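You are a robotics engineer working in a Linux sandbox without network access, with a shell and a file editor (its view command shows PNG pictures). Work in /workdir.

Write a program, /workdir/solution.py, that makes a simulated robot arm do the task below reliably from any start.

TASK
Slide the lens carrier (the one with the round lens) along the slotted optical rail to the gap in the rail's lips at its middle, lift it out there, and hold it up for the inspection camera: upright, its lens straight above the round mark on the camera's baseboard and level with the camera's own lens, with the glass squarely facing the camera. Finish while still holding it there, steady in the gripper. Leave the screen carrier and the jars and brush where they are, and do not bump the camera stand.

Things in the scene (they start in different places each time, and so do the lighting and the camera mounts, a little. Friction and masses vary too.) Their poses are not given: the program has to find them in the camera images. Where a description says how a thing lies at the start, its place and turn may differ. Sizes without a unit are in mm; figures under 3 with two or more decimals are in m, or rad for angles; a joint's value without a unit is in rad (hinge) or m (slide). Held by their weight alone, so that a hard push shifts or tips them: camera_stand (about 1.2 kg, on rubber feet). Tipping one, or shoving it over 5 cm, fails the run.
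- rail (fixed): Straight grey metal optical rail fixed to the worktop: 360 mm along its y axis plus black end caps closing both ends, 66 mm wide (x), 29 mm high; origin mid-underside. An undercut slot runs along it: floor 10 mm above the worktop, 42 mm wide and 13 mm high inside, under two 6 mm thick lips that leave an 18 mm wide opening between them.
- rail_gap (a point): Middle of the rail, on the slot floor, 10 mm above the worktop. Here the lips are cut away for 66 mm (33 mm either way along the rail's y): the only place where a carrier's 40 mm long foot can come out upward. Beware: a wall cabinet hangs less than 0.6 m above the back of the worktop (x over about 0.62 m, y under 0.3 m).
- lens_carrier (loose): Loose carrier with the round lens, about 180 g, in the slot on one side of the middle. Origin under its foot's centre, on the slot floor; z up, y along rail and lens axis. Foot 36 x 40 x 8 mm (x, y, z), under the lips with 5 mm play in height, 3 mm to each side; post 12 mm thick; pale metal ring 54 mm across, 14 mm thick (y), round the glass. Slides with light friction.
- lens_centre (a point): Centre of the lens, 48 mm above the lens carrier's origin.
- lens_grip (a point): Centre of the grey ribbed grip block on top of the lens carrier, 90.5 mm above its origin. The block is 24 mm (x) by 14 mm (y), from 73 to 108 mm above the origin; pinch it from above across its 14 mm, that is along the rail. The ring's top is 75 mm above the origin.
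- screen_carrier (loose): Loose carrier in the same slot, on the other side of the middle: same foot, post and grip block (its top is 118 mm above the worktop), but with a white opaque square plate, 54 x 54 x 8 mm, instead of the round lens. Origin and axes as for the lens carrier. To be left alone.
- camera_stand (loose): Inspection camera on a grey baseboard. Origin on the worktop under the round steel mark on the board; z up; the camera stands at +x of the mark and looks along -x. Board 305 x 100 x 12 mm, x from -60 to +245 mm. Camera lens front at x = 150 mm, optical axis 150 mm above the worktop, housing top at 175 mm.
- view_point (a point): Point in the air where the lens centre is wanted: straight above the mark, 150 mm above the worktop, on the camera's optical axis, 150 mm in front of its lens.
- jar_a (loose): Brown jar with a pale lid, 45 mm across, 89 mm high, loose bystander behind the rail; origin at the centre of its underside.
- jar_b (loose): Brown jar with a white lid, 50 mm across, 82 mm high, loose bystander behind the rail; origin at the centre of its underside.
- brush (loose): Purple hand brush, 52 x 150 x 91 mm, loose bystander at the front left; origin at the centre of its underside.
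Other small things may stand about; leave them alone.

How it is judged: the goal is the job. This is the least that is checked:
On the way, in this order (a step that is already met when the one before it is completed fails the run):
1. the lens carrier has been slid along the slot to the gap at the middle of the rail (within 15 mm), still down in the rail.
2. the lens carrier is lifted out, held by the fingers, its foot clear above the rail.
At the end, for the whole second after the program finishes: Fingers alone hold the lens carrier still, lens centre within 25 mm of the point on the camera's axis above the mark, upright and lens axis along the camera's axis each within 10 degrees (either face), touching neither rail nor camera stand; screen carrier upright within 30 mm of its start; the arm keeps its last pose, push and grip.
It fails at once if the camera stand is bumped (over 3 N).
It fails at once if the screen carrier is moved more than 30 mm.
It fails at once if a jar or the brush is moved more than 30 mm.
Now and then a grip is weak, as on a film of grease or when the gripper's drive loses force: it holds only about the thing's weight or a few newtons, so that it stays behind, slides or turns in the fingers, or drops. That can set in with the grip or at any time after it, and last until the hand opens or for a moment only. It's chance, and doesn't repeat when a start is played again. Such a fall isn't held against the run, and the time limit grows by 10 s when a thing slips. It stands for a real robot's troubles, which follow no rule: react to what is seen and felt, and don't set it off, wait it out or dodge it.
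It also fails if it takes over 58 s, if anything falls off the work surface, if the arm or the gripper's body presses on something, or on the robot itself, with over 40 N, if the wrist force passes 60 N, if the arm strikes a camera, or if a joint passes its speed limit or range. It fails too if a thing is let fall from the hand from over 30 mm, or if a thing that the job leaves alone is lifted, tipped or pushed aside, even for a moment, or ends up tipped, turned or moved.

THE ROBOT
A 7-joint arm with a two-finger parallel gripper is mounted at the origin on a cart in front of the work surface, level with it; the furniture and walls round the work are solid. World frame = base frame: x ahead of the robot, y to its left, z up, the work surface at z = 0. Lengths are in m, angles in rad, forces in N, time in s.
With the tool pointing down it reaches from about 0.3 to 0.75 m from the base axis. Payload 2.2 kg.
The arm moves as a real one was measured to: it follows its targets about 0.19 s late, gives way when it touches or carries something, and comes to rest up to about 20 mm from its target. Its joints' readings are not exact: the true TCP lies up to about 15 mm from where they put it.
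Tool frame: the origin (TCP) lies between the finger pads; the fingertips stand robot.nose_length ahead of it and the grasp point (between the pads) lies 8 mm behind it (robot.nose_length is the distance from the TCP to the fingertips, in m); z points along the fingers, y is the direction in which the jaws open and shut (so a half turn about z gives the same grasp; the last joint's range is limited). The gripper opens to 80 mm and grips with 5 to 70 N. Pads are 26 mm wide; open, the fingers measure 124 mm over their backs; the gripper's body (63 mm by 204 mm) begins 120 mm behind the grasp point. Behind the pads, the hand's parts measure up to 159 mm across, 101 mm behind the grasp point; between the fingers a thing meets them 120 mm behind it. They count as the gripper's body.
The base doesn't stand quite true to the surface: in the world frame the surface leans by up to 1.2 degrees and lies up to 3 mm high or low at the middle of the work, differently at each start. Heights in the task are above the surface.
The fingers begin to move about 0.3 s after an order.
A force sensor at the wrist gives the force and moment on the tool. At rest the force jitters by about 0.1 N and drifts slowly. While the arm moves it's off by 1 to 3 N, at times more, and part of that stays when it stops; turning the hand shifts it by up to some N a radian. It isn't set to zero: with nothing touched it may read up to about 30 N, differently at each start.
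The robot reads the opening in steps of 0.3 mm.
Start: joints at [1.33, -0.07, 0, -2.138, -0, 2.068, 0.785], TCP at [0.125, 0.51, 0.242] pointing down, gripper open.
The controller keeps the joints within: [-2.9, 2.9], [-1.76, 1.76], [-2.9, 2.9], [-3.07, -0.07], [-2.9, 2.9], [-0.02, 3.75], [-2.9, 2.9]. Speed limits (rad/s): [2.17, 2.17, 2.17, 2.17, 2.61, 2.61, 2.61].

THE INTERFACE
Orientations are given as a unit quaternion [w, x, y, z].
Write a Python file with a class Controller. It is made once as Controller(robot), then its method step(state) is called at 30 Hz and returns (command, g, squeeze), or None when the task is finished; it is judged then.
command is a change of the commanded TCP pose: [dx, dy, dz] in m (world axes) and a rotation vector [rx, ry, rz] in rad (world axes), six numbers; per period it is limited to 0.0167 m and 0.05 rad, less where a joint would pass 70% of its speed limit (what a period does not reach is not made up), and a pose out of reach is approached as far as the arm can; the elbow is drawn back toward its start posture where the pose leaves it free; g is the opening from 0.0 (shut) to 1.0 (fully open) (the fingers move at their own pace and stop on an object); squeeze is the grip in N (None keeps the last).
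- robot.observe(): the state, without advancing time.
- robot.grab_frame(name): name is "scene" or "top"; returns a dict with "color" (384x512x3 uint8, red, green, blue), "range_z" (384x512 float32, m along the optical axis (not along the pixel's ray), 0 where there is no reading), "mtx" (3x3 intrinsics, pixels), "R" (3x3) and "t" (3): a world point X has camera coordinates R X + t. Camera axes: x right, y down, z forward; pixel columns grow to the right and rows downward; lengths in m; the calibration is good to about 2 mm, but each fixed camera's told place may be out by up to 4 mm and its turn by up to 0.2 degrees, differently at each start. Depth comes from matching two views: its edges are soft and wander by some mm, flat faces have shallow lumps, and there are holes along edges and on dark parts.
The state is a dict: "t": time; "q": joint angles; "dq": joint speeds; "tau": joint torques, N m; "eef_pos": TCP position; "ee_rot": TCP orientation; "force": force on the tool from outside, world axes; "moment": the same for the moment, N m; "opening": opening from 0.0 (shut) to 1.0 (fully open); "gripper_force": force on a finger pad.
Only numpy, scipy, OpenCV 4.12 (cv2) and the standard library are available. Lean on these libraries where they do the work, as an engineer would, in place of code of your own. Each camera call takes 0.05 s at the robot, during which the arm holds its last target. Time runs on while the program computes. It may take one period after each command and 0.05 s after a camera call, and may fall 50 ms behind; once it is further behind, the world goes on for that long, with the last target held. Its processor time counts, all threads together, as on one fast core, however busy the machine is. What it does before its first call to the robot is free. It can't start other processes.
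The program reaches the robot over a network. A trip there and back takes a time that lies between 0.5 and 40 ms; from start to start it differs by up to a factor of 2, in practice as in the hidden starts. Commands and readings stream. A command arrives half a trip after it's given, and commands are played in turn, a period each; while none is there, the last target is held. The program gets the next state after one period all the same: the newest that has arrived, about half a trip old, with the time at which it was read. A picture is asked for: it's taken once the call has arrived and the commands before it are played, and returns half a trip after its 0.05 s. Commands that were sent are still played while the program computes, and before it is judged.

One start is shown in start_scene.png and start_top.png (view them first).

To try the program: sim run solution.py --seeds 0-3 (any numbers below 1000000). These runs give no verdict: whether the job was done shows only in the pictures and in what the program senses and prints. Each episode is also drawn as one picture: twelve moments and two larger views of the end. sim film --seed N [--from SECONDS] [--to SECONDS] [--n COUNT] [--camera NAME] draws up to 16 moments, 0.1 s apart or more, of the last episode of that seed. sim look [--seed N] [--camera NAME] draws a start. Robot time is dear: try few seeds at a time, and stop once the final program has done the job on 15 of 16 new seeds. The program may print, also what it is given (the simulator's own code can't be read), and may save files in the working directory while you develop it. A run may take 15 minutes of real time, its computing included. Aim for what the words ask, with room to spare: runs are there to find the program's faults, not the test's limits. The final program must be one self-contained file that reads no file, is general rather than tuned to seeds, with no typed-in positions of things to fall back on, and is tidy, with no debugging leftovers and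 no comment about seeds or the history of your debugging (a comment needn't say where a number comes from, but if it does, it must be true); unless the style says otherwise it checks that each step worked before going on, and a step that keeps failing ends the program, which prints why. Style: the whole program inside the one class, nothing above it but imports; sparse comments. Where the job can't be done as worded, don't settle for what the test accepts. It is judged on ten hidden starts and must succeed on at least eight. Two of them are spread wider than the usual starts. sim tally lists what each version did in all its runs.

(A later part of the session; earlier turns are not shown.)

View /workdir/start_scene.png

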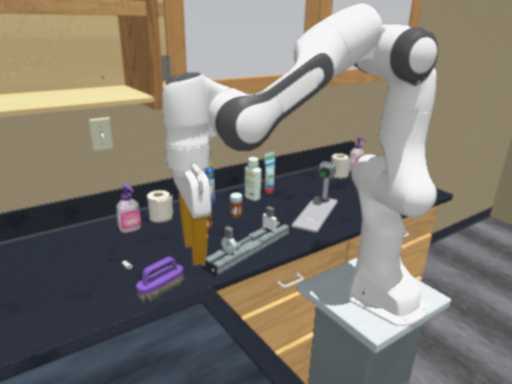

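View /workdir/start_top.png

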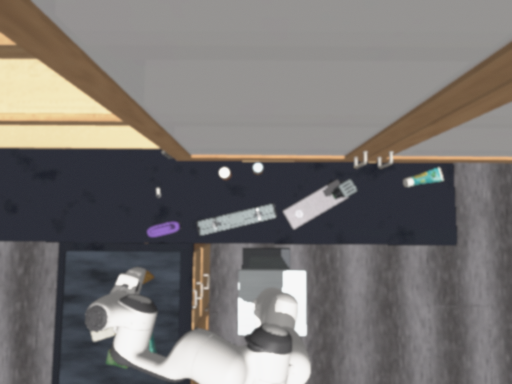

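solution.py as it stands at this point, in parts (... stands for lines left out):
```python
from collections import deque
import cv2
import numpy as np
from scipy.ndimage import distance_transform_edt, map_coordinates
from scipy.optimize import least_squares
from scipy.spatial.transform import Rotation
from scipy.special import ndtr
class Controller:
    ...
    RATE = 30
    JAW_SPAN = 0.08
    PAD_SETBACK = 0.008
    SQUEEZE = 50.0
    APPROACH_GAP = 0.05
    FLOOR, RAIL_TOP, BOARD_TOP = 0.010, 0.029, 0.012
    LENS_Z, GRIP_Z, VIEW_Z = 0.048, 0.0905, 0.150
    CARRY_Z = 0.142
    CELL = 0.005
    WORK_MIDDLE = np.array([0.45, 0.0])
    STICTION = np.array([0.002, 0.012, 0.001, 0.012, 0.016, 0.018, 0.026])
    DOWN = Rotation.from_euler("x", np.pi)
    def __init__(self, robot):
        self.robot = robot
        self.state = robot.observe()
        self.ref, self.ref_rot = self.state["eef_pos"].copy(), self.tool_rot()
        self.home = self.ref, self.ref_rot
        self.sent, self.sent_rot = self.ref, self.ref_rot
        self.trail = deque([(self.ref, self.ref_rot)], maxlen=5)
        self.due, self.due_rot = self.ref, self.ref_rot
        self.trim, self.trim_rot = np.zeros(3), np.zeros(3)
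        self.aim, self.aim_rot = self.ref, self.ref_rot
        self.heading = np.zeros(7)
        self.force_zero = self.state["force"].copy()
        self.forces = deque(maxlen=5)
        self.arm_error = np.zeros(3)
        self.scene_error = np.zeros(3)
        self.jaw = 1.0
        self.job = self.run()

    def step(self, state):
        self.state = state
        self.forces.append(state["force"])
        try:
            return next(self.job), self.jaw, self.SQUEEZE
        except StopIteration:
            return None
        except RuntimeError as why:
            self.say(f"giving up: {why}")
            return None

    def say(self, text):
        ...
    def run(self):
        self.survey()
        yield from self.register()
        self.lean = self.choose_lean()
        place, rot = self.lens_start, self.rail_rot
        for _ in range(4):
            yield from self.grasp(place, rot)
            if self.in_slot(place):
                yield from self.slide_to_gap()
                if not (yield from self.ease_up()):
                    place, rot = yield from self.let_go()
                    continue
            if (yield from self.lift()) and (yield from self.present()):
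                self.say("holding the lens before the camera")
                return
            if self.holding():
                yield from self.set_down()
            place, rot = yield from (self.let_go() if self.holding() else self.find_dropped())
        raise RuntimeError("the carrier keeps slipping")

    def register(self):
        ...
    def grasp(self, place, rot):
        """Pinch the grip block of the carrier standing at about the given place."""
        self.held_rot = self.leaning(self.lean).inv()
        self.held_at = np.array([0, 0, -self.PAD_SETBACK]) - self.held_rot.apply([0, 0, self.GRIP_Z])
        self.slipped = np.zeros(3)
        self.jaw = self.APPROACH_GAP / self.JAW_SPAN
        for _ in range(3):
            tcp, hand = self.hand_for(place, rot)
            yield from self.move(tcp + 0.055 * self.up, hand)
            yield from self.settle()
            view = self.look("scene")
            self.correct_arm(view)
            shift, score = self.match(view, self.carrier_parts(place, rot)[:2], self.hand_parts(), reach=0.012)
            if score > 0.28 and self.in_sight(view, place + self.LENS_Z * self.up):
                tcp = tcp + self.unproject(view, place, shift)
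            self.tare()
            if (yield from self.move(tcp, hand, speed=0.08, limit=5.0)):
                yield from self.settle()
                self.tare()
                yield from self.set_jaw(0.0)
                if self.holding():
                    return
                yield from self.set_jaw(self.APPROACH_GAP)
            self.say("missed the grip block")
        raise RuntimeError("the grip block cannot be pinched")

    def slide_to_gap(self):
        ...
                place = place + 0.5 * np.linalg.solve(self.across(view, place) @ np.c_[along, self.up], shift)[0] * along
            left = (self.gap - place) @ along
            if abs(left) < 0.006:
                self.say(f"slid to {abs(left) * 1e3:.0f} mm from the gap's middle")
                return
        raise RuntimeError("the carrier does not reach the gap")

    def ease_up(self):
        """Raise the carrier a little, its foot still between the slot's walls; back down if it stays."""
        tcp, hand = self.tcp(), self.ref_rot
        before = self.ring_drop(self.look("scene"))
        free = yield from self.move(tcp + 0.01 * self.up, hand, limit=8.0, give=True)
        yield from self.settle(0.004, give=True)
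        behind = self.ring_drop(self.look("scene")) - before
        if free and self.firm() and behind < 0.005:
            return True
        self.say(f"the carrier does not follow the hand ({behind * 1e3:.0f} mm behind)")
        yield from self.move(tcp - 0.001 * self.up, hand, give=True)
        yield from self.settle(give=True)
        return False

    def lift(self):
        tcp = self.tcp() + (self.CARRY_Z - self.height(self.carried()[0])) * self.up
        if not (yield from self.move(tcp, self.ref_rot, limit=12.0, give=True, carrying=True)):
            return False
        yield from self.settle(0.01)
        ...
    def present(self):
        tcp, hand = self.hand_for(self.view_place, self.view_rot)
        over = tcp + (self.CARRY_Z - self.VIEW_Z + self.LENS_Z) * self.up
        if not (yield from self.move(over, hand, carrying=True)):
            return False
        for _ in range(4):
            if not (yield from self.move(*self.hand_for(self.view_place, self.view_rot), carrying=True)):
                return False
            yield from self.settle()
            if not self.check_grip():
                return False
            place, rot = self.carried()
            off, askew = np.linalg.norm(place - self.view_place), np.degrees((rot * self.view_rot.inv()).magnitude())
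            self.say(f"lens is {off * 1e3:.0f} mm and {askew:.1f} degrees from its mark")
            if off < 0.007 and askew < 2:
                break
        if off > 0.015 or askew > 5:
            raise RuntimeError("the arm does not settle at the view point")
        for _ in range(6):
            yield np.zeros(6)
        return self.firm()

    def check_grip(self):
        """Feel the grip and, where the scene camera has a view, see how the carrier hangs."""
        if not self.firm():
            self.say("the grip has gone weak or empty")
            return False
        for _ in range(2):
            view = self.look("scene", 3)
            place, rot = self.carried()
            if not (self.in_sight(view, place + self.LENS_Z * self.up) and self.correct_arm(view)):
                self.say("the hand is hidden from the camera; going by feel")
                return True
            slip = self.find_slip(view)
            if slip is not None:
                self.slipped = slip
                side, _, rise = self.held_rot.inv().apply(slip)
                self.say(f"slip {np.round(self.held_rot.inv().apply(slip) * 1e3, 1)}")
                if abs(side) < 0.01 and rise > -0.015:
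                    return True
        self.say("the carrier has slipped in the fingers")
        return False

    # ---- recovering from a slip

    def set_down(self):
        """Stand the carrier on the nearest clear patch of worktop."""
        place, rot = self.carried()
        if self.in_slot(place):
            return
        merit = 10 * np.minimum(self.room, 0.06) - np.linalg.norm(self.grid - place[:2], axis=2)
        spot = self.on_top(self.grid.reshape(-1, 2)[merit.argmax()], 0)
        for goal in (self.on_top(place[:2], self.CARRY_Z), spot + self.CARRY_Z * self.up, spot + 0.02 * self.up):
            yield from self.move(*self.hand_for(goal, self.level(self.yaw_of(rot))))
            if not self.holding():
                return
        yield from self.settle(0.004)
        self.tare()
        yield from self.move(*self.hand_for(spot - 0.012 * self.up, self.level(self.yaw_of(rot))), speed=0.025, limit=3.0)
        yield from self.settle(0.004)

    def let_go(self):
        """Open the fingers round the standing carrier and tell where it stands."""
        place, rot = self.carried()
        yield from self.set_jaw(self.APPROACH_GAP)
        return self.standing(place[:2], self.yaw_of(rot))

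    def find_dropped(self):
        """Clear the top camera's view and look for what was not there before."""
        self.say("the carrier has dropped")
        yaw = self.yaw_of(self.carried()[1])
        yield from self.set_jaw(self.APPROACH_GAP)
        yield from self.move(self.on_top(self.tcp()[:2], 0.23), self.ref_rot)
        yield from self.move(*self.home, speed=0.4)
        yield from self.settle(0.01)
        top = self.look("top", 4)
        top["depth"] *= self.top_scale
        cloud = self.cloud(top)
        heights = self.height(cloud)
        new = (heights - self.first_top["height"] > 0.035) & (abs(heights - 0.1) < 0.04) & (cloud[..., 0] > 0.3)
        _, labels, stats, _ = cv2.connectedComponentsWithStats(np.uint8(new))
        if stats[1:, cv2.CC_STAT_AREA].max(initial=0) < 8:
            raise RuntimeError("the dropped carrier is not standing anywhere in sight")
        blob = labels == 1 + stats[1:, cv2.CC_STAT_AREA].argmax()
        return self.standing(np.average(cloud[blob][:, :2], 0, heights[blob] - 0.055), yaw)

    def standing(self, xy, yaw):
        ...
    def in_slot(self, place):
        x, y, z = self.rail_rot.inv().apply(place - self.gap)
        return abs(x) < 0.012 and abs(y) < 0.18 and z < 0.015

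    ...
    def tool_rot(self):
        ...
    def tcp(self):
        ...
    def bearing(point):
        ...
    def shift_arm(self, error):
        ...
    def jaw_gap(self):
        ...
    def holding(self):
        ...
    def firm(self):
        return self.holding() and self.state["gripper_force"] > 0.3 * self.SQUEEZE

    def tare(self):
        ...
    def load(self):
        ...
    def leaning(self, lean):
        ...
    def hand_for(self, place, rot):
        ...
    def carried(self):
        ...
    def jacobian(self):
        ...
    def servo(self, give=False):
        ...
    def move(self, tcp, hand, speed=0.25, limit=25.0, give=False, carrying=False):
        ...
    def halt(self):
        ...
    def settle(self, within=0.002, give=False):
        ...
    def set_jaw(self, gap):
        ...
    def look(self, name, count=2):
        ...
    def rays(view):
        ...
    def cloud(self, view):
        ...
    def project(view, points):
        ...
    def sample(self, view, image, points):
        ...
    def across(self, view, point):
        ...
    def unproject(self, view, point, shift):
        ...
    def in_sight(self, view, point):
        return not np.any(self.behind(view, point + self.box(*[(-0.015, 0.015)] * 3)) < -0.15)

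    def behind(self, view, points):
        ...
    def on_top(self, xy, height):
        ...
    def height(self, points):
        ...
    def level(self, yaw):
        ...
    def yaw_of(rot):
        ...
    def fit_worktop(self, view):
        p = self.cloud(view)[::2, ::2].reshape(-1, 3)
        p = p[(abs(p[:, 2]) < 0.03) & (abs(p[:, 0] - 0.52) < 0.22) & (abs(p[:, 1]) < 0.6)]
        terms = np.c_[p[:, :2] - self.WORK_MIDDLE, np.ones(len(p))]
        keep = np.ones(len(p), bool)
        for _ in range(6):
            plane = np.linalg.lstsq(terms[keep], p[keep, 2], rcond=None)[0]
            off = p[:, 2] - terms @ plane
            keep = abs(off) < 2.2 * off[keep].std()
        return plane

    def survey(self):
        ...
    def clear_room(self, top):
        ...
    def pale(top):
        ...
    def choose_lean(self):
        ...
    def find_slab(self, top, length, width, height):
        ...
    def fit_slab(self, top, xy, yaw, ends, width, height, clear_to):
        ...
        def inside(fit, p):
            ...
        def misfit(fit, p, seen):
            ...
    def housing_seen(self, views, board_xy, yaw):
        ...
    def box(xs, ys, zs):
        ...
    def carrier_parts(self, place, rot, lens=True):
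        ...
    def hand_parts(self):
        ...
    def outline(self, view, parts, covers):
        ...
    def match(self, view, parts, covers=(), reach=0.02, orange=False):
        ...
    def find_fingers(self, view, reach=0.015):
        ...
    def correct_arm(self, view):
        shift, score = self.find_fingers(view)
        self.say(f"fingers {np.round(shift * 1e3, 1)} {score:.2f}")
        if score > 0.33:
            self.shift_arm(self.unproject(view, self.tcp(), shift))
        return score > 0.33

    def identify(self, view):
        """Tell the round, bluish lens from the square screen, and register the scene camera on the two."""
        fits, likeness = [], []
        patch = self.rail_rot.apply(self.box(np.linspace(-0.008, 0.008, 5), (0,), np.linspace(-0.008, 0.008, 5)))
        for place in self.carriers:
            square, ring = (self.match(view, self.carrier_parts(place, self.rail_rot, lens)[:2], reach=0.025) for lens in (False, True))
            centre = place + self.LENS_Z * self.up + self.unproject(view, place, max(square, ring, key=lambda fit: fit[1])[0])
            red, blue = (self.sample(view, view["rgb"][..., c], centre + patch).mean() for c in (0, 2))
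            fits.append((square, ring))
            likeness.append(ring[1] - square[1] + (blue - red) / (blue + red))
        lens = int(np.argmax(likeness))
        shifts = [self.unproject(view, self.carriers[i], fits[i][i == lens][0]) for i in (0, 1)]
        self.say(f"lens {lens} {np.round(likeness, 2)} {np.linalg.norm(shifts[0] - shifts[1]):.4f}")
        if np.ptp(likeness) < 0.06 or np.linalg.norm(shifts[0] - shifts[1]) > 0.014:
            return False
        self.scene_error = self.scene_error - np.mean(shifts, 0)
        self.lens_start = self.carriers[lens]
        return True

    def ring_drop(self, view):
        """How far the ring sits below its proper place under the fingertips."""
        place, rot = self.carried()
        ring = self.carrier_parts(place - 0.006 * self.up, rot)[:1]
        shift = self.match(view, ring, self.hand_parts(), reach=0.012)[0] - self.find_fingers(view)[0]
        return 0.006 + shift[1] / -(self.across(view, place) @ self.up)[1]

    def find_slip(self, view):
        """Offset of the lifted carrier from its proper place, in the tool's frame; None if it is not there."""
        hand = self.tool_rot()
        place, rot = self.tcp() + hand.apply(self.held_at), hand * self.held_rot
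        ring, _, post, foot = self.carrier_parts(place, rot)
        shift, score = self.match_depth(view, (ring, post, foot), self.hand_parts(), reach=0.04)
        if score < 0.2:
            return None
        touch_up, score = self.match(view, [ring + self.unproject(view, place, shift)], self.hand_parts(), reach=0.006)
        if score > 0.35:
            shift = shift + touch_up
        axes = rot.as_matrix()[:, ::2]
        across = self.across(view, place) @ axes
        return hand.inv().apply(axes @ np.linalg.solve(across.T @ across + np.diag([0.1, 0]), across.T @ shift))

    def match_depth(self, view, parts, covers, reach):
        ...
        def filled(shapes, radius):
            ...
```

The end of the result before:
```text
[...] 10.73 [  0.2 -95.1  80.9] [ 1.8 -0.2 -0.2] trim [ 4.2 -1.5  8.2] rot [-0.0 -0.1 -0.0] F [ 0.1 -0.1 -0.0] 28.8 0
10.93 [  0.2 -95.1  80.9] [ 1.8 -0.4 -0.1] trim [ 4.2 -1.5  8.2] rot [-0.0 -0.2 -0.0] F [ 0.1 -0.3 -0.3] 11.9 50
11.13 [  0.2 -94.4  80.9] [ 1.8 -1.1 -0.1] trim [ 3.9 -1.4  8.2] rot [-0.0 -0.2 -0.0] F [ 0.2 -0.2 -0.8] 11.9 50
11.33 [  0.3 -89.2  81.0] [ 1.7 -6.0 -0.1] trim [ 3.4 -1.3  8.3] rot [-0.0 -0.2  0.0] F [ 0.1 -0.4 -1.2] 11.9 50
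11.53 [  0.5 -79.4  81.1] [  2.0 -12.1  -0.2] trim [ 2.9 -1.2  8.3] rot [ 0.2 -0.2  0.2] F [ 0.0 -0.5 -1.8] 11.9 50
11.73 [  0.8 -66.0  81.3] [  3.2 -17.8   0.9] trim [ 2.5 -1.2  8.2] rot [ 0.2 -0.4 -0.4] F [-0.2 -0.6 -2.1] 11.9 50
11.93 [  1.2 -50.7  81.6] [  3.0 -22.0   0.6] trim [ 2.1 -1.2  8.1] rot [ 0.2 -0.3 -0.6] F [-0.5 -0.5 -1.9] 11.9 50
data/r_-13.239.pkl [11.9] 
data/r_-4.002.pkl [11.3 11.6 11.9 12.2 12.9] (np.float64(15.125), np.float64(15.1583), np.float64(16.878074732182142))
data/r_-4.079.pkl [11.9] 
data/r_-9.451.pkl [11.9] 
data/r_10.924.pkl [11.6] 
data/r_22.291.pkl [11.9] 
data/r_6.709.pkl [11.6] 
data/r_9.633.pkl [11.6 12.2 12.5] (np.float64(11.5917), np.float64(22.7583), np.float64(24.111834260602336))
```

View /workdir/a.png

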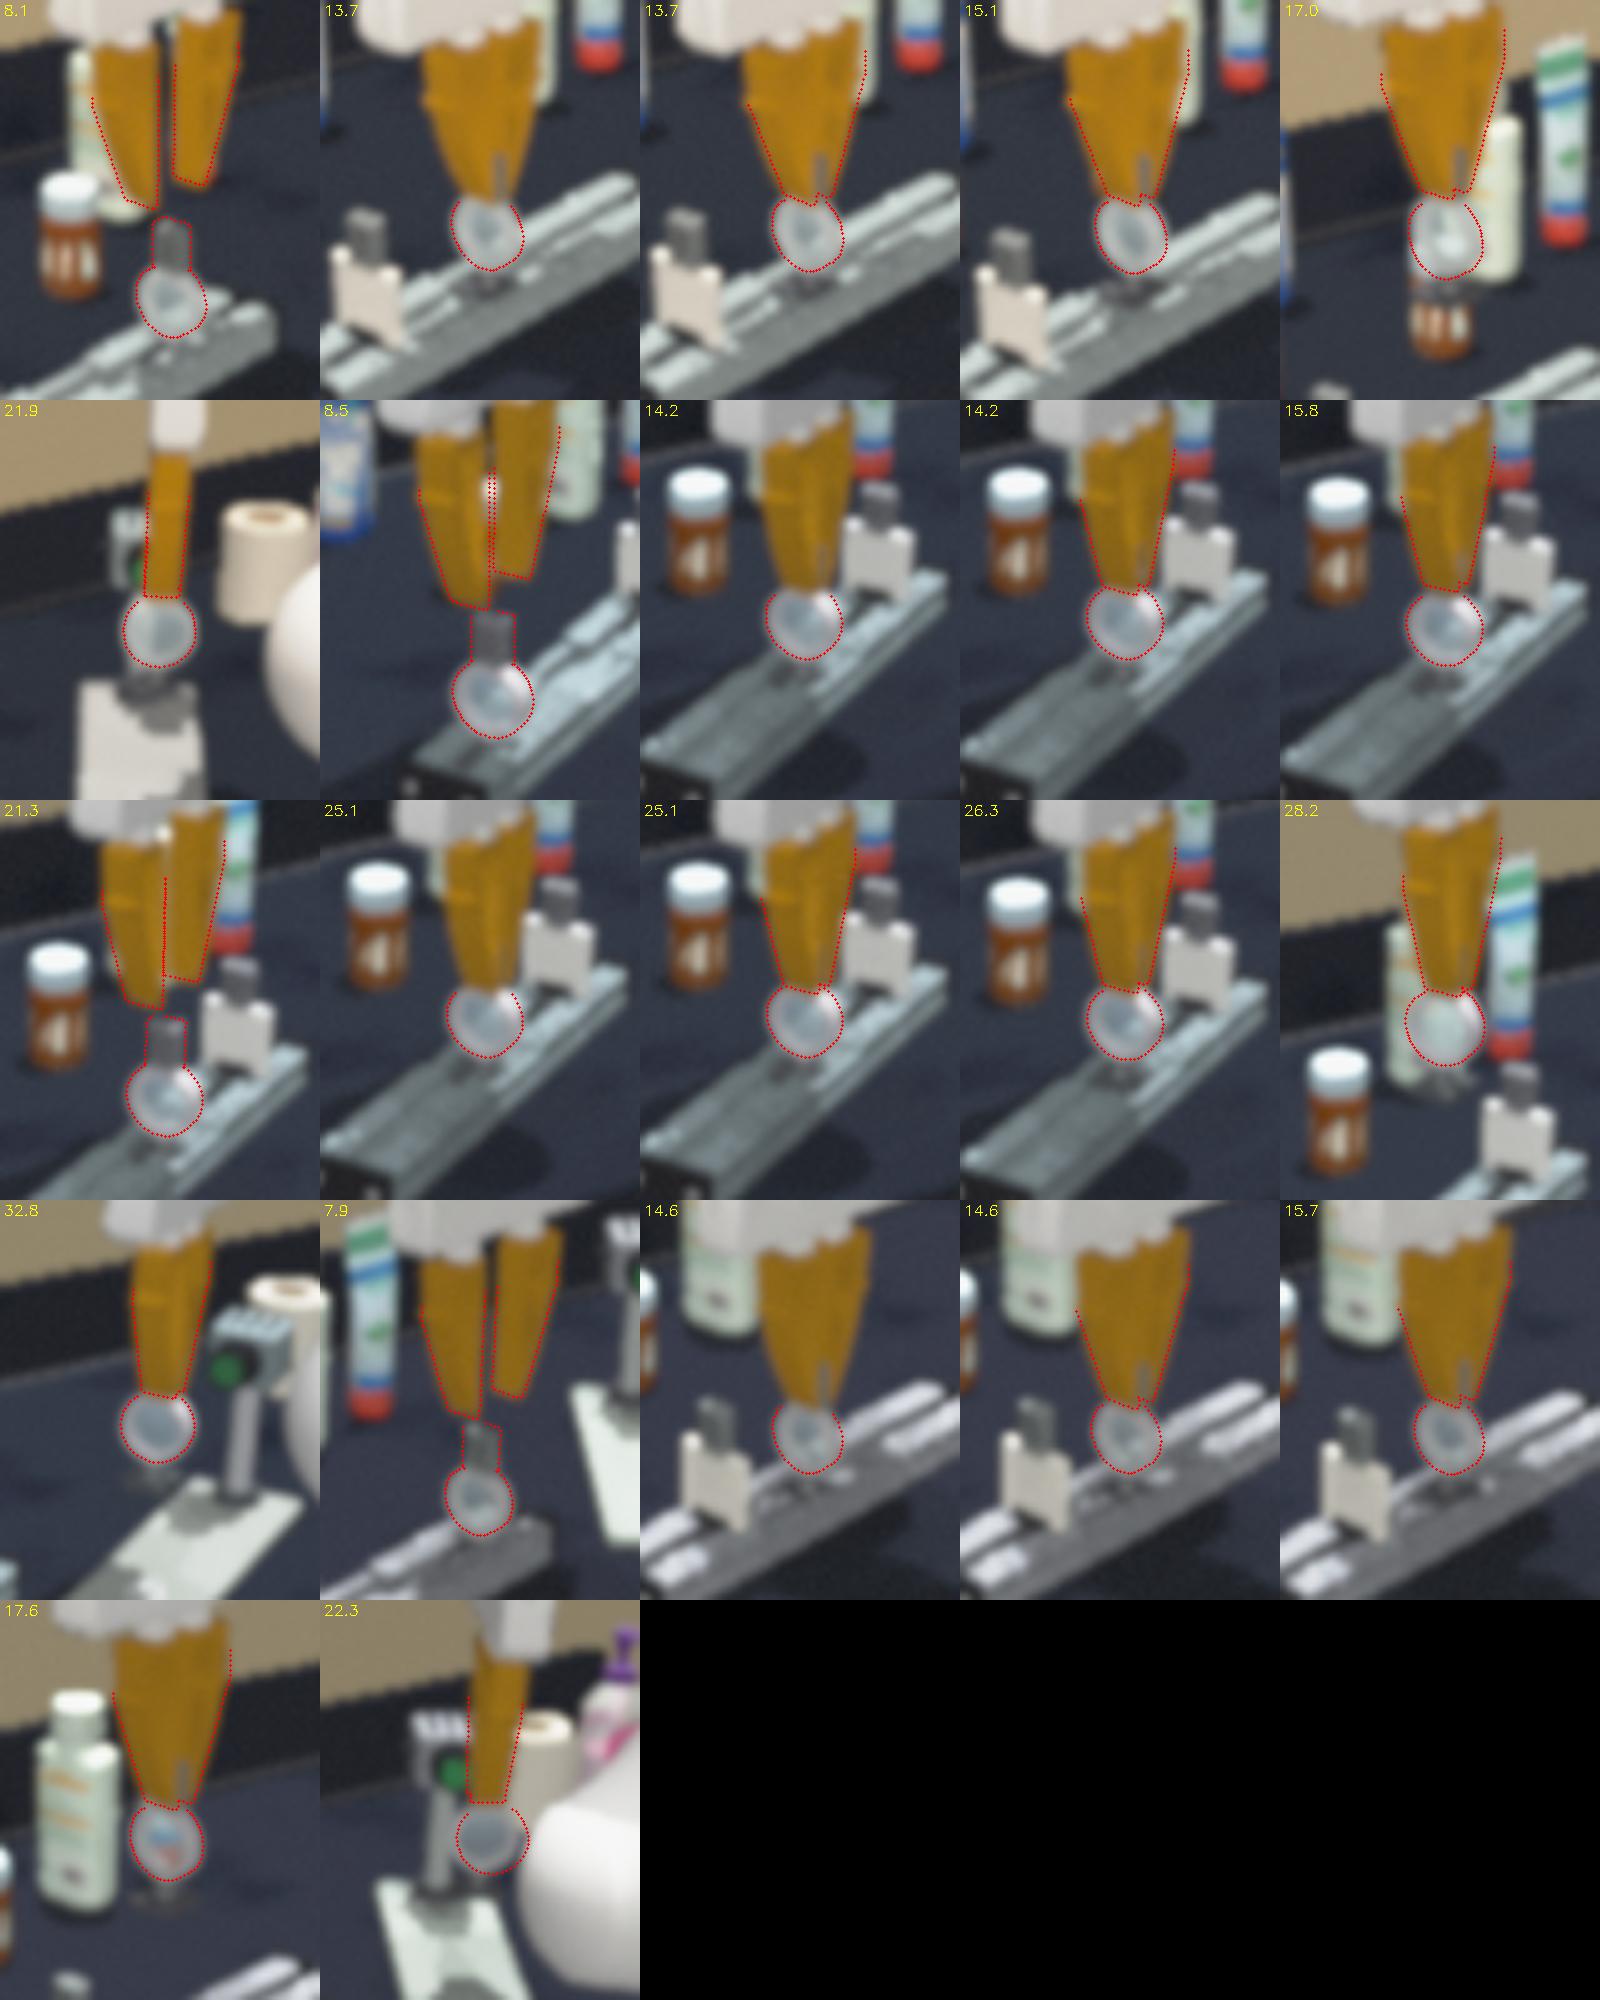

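```bash
cd /workdir; python3 - <<'E'
s=open('solution.py').read()
def rep(a,b):
    global s
    assert s.count(a)==1,a
    s=s.replace(a,b)
def between(a,b,new):
    global s
    i=s.index(a);j=s.index(b,i) if b else len(s)
    s=s[:i]+new+s[j:]
rep('''        self.jaw = 1.0
''','''        self.jaw = 1.0
        self.faltered = False
''')
rep('''        self.forces.append(state["force"])
''','''        self.forces.append(state["force"])
        self.faltered = self.faltered or not self.firm()
''')
between('            if self.in_slot(place):\n                yield from self.slide','        raise RuntimeError("the carrier keeps','''            free = True
            if self.in_slot(place):
                yield from self.slide_to_gap()
                free = yield from self.ease_up()
            if free and (yield from self.lift()) and (yield from self.present()):
                self.say("holding the lens before the camera")
                return
            if self.holding():
                place, rot = yield from self.set_down()
            if self.holding():
                yield from self.set_jaw(self.APPROACH_GAP)
            else:
                place, rot = yield from self.find_dropped()
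''')
rep('''            if (yield from self.move(tcp, hand, speed=0.08, limit=5.0)):''','''            # The pads tend to land a little high.
            if (yield from self.move(tcp - 0.003 * self.up, hand, speed=0.08, limit=5.0)):''')
rep('''                if self.holding():
                    return
                yield from self.set_jaw(self.APPROACH_GAP)
            self.say("missed the grip block")''','''                if self.firm():
                    return
                yield from self.set_jaw(self.APPROACH_GAP)
            self.say("no firm hold on the grip block")''')
between('    def ease_up','    def lift(','''    def ease_up(self):
        """Raise the carrier a little, its foot still between the slot's walls, and see that it follows."""
        before = self.ring_drop(self.look("scene"))
        free = yield from self.move(self.tcp() + 0.009 * self.up, self.ref_rot, limit=8.0, give=True)
        yield from self.settle(0.004, give=True)
        after = self.ring_drop(self.look("scene"))
        stayed = None not in (before, after) and after - before > 0.005
        if stayed or not free or not self.firm():
            self.say("the carrier slid in the fingers" if stayed else "the grip is weak" if free else "the foot is caught")
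            return False
        self.faltered = False
        return True

''')
rep('''        for _ in range(6):
            yield np.zeros(6)
        return self.firm()
''','''        for _ in range(6):
            yield np.zeros(6)
        return self.holding()
''')
between('    def check_grip','    def find_dropped','''    def check_grip(self):
        """See how the carrier hangs in the fingers; where it cannot be seen, go by the feel of the grip."""
        for _ in range(2):
            if not self.holding():
                return False
            view = self.look("scene", 3)
            seen = self.in_sight(view, self.carried()[0] + self.LENS_Z * self.up) and self.correct_arm(view)
            slip = self.find_slip(view) if seen else None
            if slip is None:
                self.say("the carrier is out of sight; the grip has " + ("faltered" if self.faltered else "stayed firm"))
                return not self.faltered
            self.slipped, self.faltered = slip, False
            side, _, rise = self.held_rot.inv().apply(slip)
            self.say(f"slip {np.round(self.held_rot.inv().apply(slip) * 1e3, 1)}")
            if abs(side) < 0.01 and rise > -0.015:
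                return True
        self.say("the carrier has slipped in the fingers")
        return False

    # ---- recovering from a slip

    def set_down(self):
        """Stand the carrier back in the slot if its foot is still there, else on the nearest clear worktop."""
        place, rot = self.carried()
        if self.in_slot(place):
            spot, rot = self.gap + self.rail_rot.apply(self.rail_rot.inv().apply(place - self.gap) * [0, 1, 0]), self.rail_rot
            depth = (place - spot) @ self.up + 0.002
        else:
            merit = 10 * np.minimum(self.room, 0.06) - np.linalg.norm(self.grid - place[:2], axis=2)
            spot, rot, depth = self.on_top(self.grid.reshape(-1, 2)[merit.argmax()], 0), self.level(self.yaw_of(rot)), 0.04
            for goal in (self.on_top(place[:2], self.CARRY_Z), spot + self.CARRY_Z * self.up, spot + 0.03 * self.up):
                if not (yield from self.move(*self.hand_for(goal, rot), carrying=True)):
                    return spot, rot
            yield from self.settle(0.004)
        self.tare()
        yield from self.move(self.tcp() - depth * self.up, self.ref_rot, speed=0.03, limit=3.5)
        for _ in range(9):
            yield self.servo(give=True)
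        return spot, rot

''')
rep('and z < 0.015','and z < 0.014')
rep('> 0.3 * self.SQUEEZE','> 0.8 * self.SQUEEZE')
rep('(-0.015, 0.015)] * 3','(-0.02, 0.02)] * 3')
between('        """How far the ring sits','    def find_slip','''        """How far the ring sits below its proper place under the fingertips; None if it is not seen."""
        place, rot = self.carried()
        shift, score = self.match(view, self.carrier_parts(place - 0.006 * self.up, rot)[:1], self.hand_parts(), reach=0.012)
        if score < 0.25:
            return None
        return 0.006 - (shift - self.find_fingers(view)[0])[1] / (self.across(view, place) @ self.up)[1]

''')
rep("None if it is not there","None if it is not seen")
open('solution.py','w').write(s)
E
cat > inj.py <<'E'

Logged=Controller
class Controller(Logged):
    MODES={'-13.239':'A','6.709':'B','-4.079':'C','10.924':'D','22.291':'B','-9.451':'A'}
    done=False
    def check_grip(s):
        r=super().check_grip()
        if s.MODES.get(s.tag)=='A' and not s.done and s.tcp()[1]<-.05: s.done=True; s.say('INJECT slip'); return False
        return r
    def step(s,state):
        m=s.MODES.get(s.tag)
        if not s.done and s.jaw==0 and s.holding():
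            p=s.carried()[0]
            if (m=='B' and p[1]<(s.gap[1]+s.mark[1])/2+.04) or (m=='C' and np.linalg.norm(p-s.view_place)<.015) or (m=='D' and p[2]>.035):
                s.done=True; s.until=state['t']+.25; s.say('INJECT drop')
        r=super().step(state)
        if r and state['t']<getattr(s,'until',0): r=(r[0],.22,r[2])
        return r
E
cat solution.py devtail.py inj.py > dev.py; sim run dev.py --seeds 11-14
```

```text
seed 11: ran (45.28 s, 0.84 s of it while the program computed)
  peaks (forces smoothed over 0.04 s; joint_speed as a share of its limit): {'wrist_N': 3.79, 'joint_speed': 0.3}
  printed:
    tag -13.239
      0.0 s  gap at [0.414 0.265], mark at [ 0.397 -0.352], camera heading -64 degrees
      5.2 s  lens 0 [ 0.18 -0.15] 0.0022
      5.2 s  leaning the hand by 0 degrees
      7.6 s  fingers [-4.1 -4.1] 0.58
     12.9 s  slid to 1 mm from the gap's middle
     16.2 s  fingers [1.6 2.3] 0.58
     16.2 s  slip [-0.7  0.   0.9]
     22.7 s  the carrier is out of sight; the grip has stayed firm
     22.7 s  INJECT slip
     33.8 s  fingers [ 0. -1.] 0.58
     39.5 s  fingers [3. 1.] 0.56
     39.5 s  slip [6.  0.  4.8]
     43.4 s  the carrier is out of sight; the grip has stayed firm
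     43.4 s  lens is 5 mm and 0.5 degrees from its mark
     43.9 s  holding the lens before the camera
seed 12: ran (26.48 s, 0.72 s of it while the program computed)
  peaks (forces smoothed over 0.04 s; joint_speed as a share of its limit): {'wrist_N': 3.31, 'joint_speed': 0.26}
  printed:
    tag 6.709
      0.0 s  gap at [0.427 0.299], mark at [ 0.467 -0.125], camera heading -67 degrees
      5.0 s  lens 0 [ 0.16 -0.1 ] 0.0028
      5.0 s  leaning the hand by 0 degrees
      7.7 s  fingers [-4.1 -3.3] 0.54
     13.6 s  slid to 0 mm from the gap's middle
     16.6 s  fingers [0. 0.] 0.44
     16.6 s  slip [-2.1 -0.  -3.6]
     18.3 s  INJECT drop
     19.1 s  the carrier has dropped
     24.7 s  giving up: the dropped carrier is not standing anywhere in sight
seed 13: ran (30.17 s, 0.93 s of it while the program computed)
  peaks (forces smoothed over 0.04 s; joint_speed as a share of its limit): {'wrist_N': 2.55, 'joint_speed': 0.31}
  printed:
    tag -4.079
      0.0 s  gap at [0.466 0.156], mark at [ 0.431 -0.225], camera heading -43 degrees
      5.3 s  lens 1 [-0.07  0.19] 0.0034
      5.3 s  leaning the hand by 0 degrees
      8.5 s  fingers [-2.3 -0.8] 0.61
     14.3 s  slid to 2 mm from the gap's middle
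     17.7 s  fingers [-0.8 -0.8] 0.53
     17.7 s  slip [ 2.4  0.  -3.1]
     21.1 s  INJECT drop
     22.7 s  the carrier has dropped
     28.5 s  giving up: the dropped carrier is not standing anywhere in sight
seed 14: ran (24.18 s, 0.87 s of it while the program computed)
  peaks (forces smoothed over 0.04 s; joint_speed as a share of its limit): {'wrist_N': 3.19, 'joint_speed': 0.25}
  printed:
    tag 10.924
      0.0 s  gap at [0.499 0.207], mark at [ 0.432 -0.245], camera heading -55 degrees
      4.9 s  lens 1 [-0.11  0.17] 0.0046
      4.9 s  leaning the hand by 6 degrees
      8.2 s  fingers [-2.3  0.8] 0.52
     14.7 s  slid to 2 mm from the gap's middle
     16.8 s  INJECT drop
     17.9 s  the carrier has dropped
     22.4 s  giving up: the dropped carrier is not standing anywhere in sight
seed 11 drawn, picture: /workdir/pics/film_34_11.png
seed 12 drawn, picture: /workdir/pics/film_34_12.png
seed 13 drawn, picture: /workdir/pics/film_34_13.png
seed 14 drawn, picture: /workdir/pics/film_34_14.png
4 run
```

```bash
cd /workdir; python3 - <<'E'
import cv2,numpy as np
o=[]
for s in (12,13,14):
    im=cv2.imread('pics/film_34_%d.png'%s)[675:]
    o.append(np.hstack([cv2.resize(im[160:300,200:480],None,fx=2.5,fy=2.5,interpolation=2),cv2.resize(im[150:290,830:1110],None,fx=2.5,fy=2.5,interpolation=2)]))
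cv2.imwrite('a.png',np.vstack(o))
E
sim tally | tail -3
```

View /workdir/a.png

```text
version 5, dev.py: 8 runs, on seeds 11-18; peak wrist force 9 N, highest fall 0 mm, largest shift of a thing to be left alone 0 mm
version 6, dev.py: 4 runs, on seeds 11-14; peak wrist force 4 N, highest fall 584 mm, largest shift of a thing to be left alone 0 mm
The program as it stands hasn't run.
```

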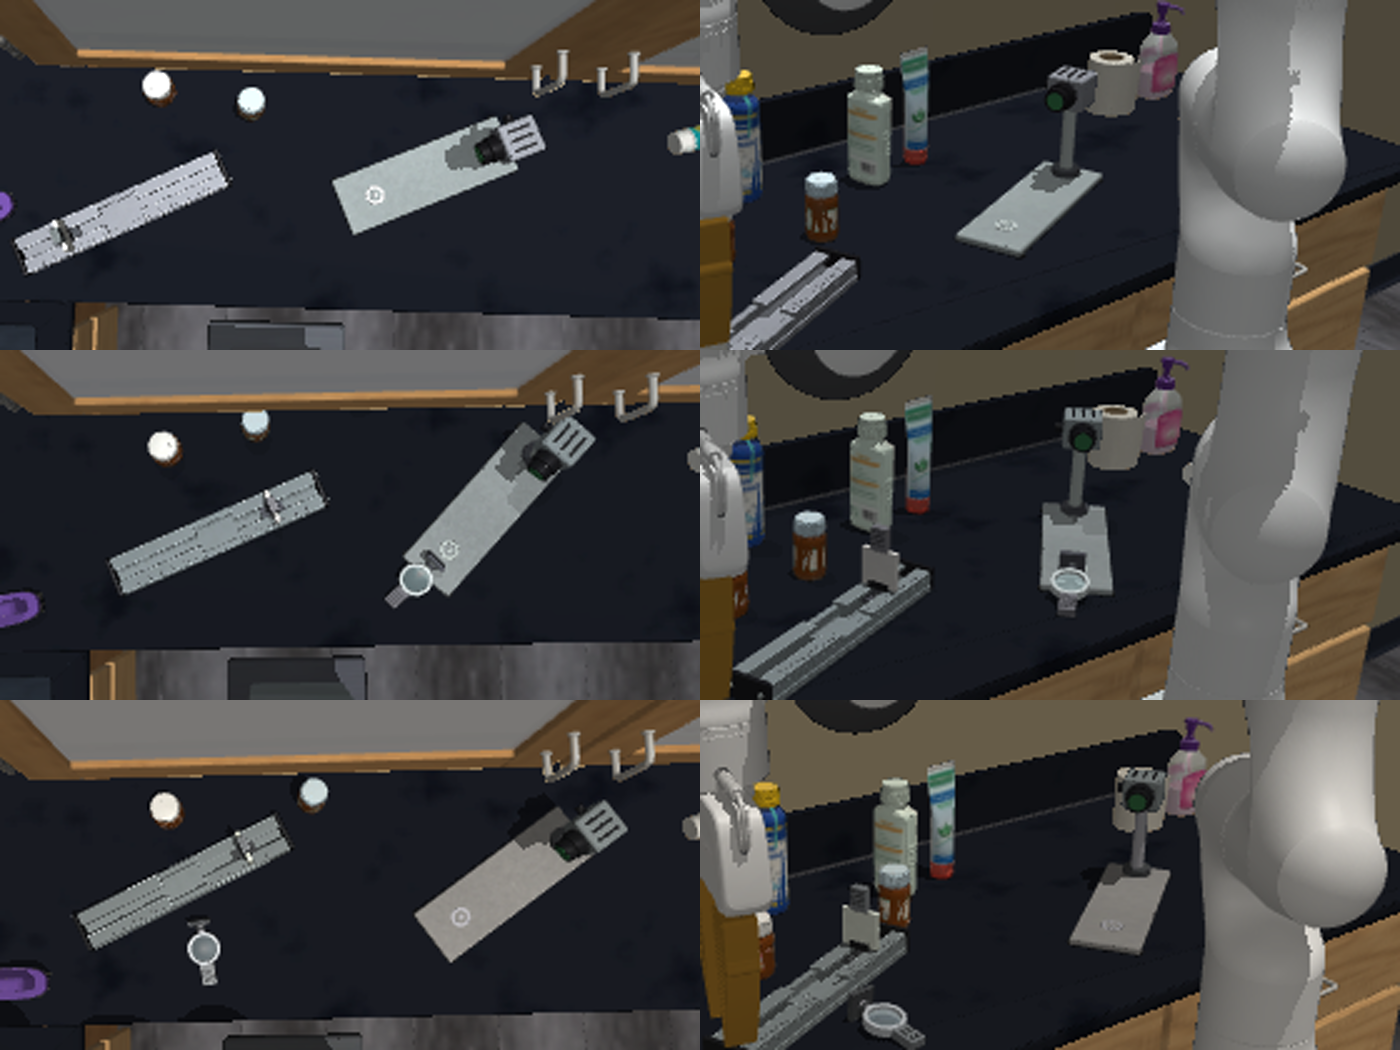

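```bash
cd /workdir; python3 - <<'E'
s=open('solution.py').read()
import re
for k in ('self.say(f"slip {','self.say(f"fingers {','self.say(f"lens {lens}'):
    s,n=re.subn(r' *'+re.escape(k)+r'.*\n','',s); assert n==1
open('solution.py','w').write(s)
s=open('devtail.py').read()
s=s.replace("    def step(s,state):","""    def find_slip(s,view):
        r=super().find_slip(view); print('      slip',None if r is None else np.round(s.held_rot.inv().apply(r)*1e3,1)); return r
    def step(s,state):""")
open('devtail.py','w').write(s)
E
cat > inj.py <<'E'

Logged=Controller
class Controller(Logged):
    MODES={'22.291':'G','-9.451':'W'}
    done=0
    def check_grip(s):
        r=super().check_grip()
        if s.MODES.get(s.tag)=='W' and not s.done: s.done=1; s.say('INJECT slip'); return False
        return r
    def ease_up(s):
        r=yield from super().ease_up()
        if s.MODES.get(s.tag)=='G' and not s.done:
            s.done=2; s.say('INJECT drop'); s.until=s.state['t']+1.3
        return r
    def step(s,state):
        if s.done==1 and s.height(s.carried()[0])<.018: s.done=2; s.until=state['t']+.2; s.say('INJECT drop')
        r=super().step(state)
        if r and state['t']<getattr(s,'until',0): r=(r[0],.25,r[2])
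        return r
E
cat solution.py devtail.py inj.py > dev.py; sim run dev.py --seeds 17-18
cat solution.py > scan.py; cat >> scan.py <<'E'

Base=Controller
class Controller(Base):
    def run(s):
        s.survey(); s.lens_start=s.carriers[0]; s.choose_lean()
        print('rail yaw %.0f'%np.degrees(s.yaw_of(s.rail_rot)),[round(float(np.linalg.norm(c-s.gap)),3) for c in s.carriers],'room %.3f'%s.room.max())
        return; yield
E
sim run scan.py --seeds 100-123 | grep -v -e peaks -e printed | tr -d '\n' | sed 's/seed /\nseed /g; s/  */ /g; s/ran ([^)]*)//g'
```

```text
seed 17: ran (39.49 s, 0.48 s of it while the program computed)
  peaks (forces smoothed over 0.04 s; joint_speed as a share of its limit): {'wrist_N': 2.67, 'joint_speed': 0.33}
  printed:
    tag 22.291
      0.0 s  gap at [0.428 0.152], mark at [ 0.454 -0.19 ], camera heading -42 degrees
      5.3 s  leaning the hand by 0 degrees
     13.5 s  slid to 0 mm from the gap's middle
     15.0 s  INJECT drop
     15.7 s  the carrier has dropped
     29.6 s  slid to 1 mm from the gap's middle
          slip [ 1.3  0.  -2.8]
          slip [ 3.1 -0.  -1.9]
     37.7 s  lens is 2 mm and 0.2 degrees from its mark
     38.1 s  holding the lens before the camera
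seed 18: stopped at 58.00 s: out of time (58.0 s, 0.57 s of it while the program computed)
  peaks (forces smoothed over 0.04 s; joint_speed as a share of its limit): {'wrist_N': 6.5, 'joint_speed': 0.29}
  printed:
    tag -9.451
      0.0 s  gap at [0.442 0.191], mark at [ 0.452 -0.211], camera heading -36 degrees
      5.2 s  leaning the hand by 0 degrees
     13.7 s  slid to 1 mm from the gap's middle
          slip [-2.4 -0.  -1.9]
     16.7 s  INJECT slip
     21.6 s  INJECT drop
     31.6 s  the carrier is out of sight; the grip has faltered
     47.0 s  the carrier is out of sight; the grip has faltered
seed 17 drawn, picture: /workdir/pics/film_36_17.png
seed 18 drawn, picture: /workdir/pics/film_36_18.png
2 run

seed 100:  0.0 s gap at [0.418 0.072], mark at [ 0.359 -0.266], camera heading -51 degrees 0.0 s leaning the hand by 0 degrees rail yaw 12 [0.104, 0.097] room 0.139
seed 101:  0.0 s gap at [0.441 0.151], mark at [ 0.441 -0.348], camera heading -38 degrees 0.0 s leaning the hand by 0 degrees rail yaw 19 [0.095, 0.125] room 0.132
seed 102:  0.0 s gap at [0.447 0.229], mark at [ 0.468 -0.179], camera heading -42 degrees 0.0 s leaning the hand by 0 degrees rail yaw 16 [0.119, 0.122] room 0.141
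seed 103:  0.0 s gap at [0.469 0.095], mark at [ 0.363 -0.326], camera heading -58 degrees 0.0 s leaning the hand by 0 degrees rail yaw 25 [0.103, 0.102] room 0.126
seed 104:  0.0 s gap at [0.508 0.174], mark at [ 0.378 -0.253], camera heading -61 degrees 0.0 s leaning the hand by 6 degrees rail yaw 9 [0.105, 0.12] room 0.120
seed 105:  0.0 s gap at [0.425 0.144], mark at [ 0.435 -0.263], camera heading -55 degrees 0.0 s leaning the hand by 0 degrees rail yaw 12 [0.112, 0.099] room 0.101
seed 106:  0.0 s gap at [0.509 0.234], mark at [ 0.351 -0.35 ], camera heading -65 degrees 0.0 s leaning the hand by 8 degrees rail yaw 10 [0.118, 0.104] room 0.179
seed 107:  0.0 s gap at [0.446 0.08 ], mark at [ 0.412 -0.365], camera heading -44 degrees 0.0 s leaning the hand by 0 degrees rail yaw 23 [0.118, 0.1] room 0.138
seed 108:  0.0 s gap at [0.432 0.145], mark at [ 0.378 -0.294], camera heading -35 degrees 0.0 s leaning the hand by 0 degrees rail yaw 14 [0.112, 0.101] room 0.130
seed 109:  0.0 s gap at [0.401 0.196], mark at [ 0.424 -0.313], camera heading -56 degrees 0.0 s leaning the hand by 0 degrees rail yaw 22 [0.114, 0.121] room 0.136
seed 110:  0.0 s gap at [0.468 0.193], mark at [ 0.418 -0.265], camera heading -58 degrees 0.0 s leaning the hand by 0 degrees rail yaw 10 [0.11, 0.105] room 0.115
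seed 111:  0.0 s gap at [0.398 0.137], mark at [ 0.374 -0.216], camera heading -55 degrees 0.0 s leaning the hand by 0 degrees rail yaw 21 [0.114, 0.098] room 0.133
seed 112:  0.0 s gap at [0.443 0.174], mark at [ 0.526 -0.286], camera heading -35 degrees 0.0 s leaning the hand by 16 degrees rail yaw 6 [0.11, 0.113] room 0.136
seed 113:  0.0 s gap at [0.498 0.232], mark at [ 0.464 -0.198], camera heading -54 degrees 0.0 s leaning the hand by 2 degrees rail yaw 16 [0.109, 0.103] room 0.117
seed 114:  0.0 s gap at [0.506 0.102], mark at [ 0.404 -0.362], camera heading -58 degrees 0.0 s leaning the hand by 8 degrees rail yaw 22 [0.095, 0.116] room 0.140
seed 115:  0.0 s gap at [0.462 0.095], mark at [ 0.384 -0.363], camera heading -54 degrees 0.0 s leaning the hand by 0 degrees rail yaw 24 [0.117, 0.1] room 0.126
seed 116:  0.0 s gap at [0.42 0.145], mark at [ 0.459 -0.208], camera heading -68 degrees 0.0 s leaning the hand by 0 degrees rail yaw 27 [0.115, 0.115] room 0.124
seed 117:  0.0 s gap at [0.39 0.256], mark at [ 0.535 -0.337], camera heading -38 degrees 0.0 s leaning the hand by 18 degrees rail yaw 14 [0.114, 0.111] room 0.166
seed 118:  0.0 s gap at [0.4 0.269], mark at [ 0.443 -0.336], camera heading -53 degrees 0.0 s leaning the hand by 0 degrees rail yaw 11 [0.109, 0.095] room 0.165
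seed 119:  0.0 s gap at [0.415 0.177], mark at [ 0.445 -0.371], camera heading -36 degrees 0.0 s leaning the hand by 0 degrees rail yaw 24 [0.113, 0.11] room 0.150
seed 120:  0.0 s gap at [0.414 0.244], mark at [ 0.406 -0.368], camera heading -49 degrees 0.0 s leaning the hand by 0 degrees rail yaw 21 [0.092, 0.115] room 0.165
seed 121:  0.0 s gap at [0.41 0.15], mark at [ 0.404 -0.274], camera heading -41 degrees 0.0 s leaning the hand by 0 degrees rail yaw 19 [0.119, 0.122] room 0.120
seed 122:  0.0 s gap at [0.466 0.108], mark at [ 0.415 -0.281], camera heading -40 degrees 0.0 s leaning the hand by 0 degrees rail yaw 11 [0.095, 0.113] room 0.110
seed 123:  0.0 s gap at [0.515 0.085], mark at [ 0.424 -0.309], camera heading -43 degrees 0.0 s leaning the hand by 6 degrees rail yaw 10 [0.097, 0.122] room 0.10824 run
```

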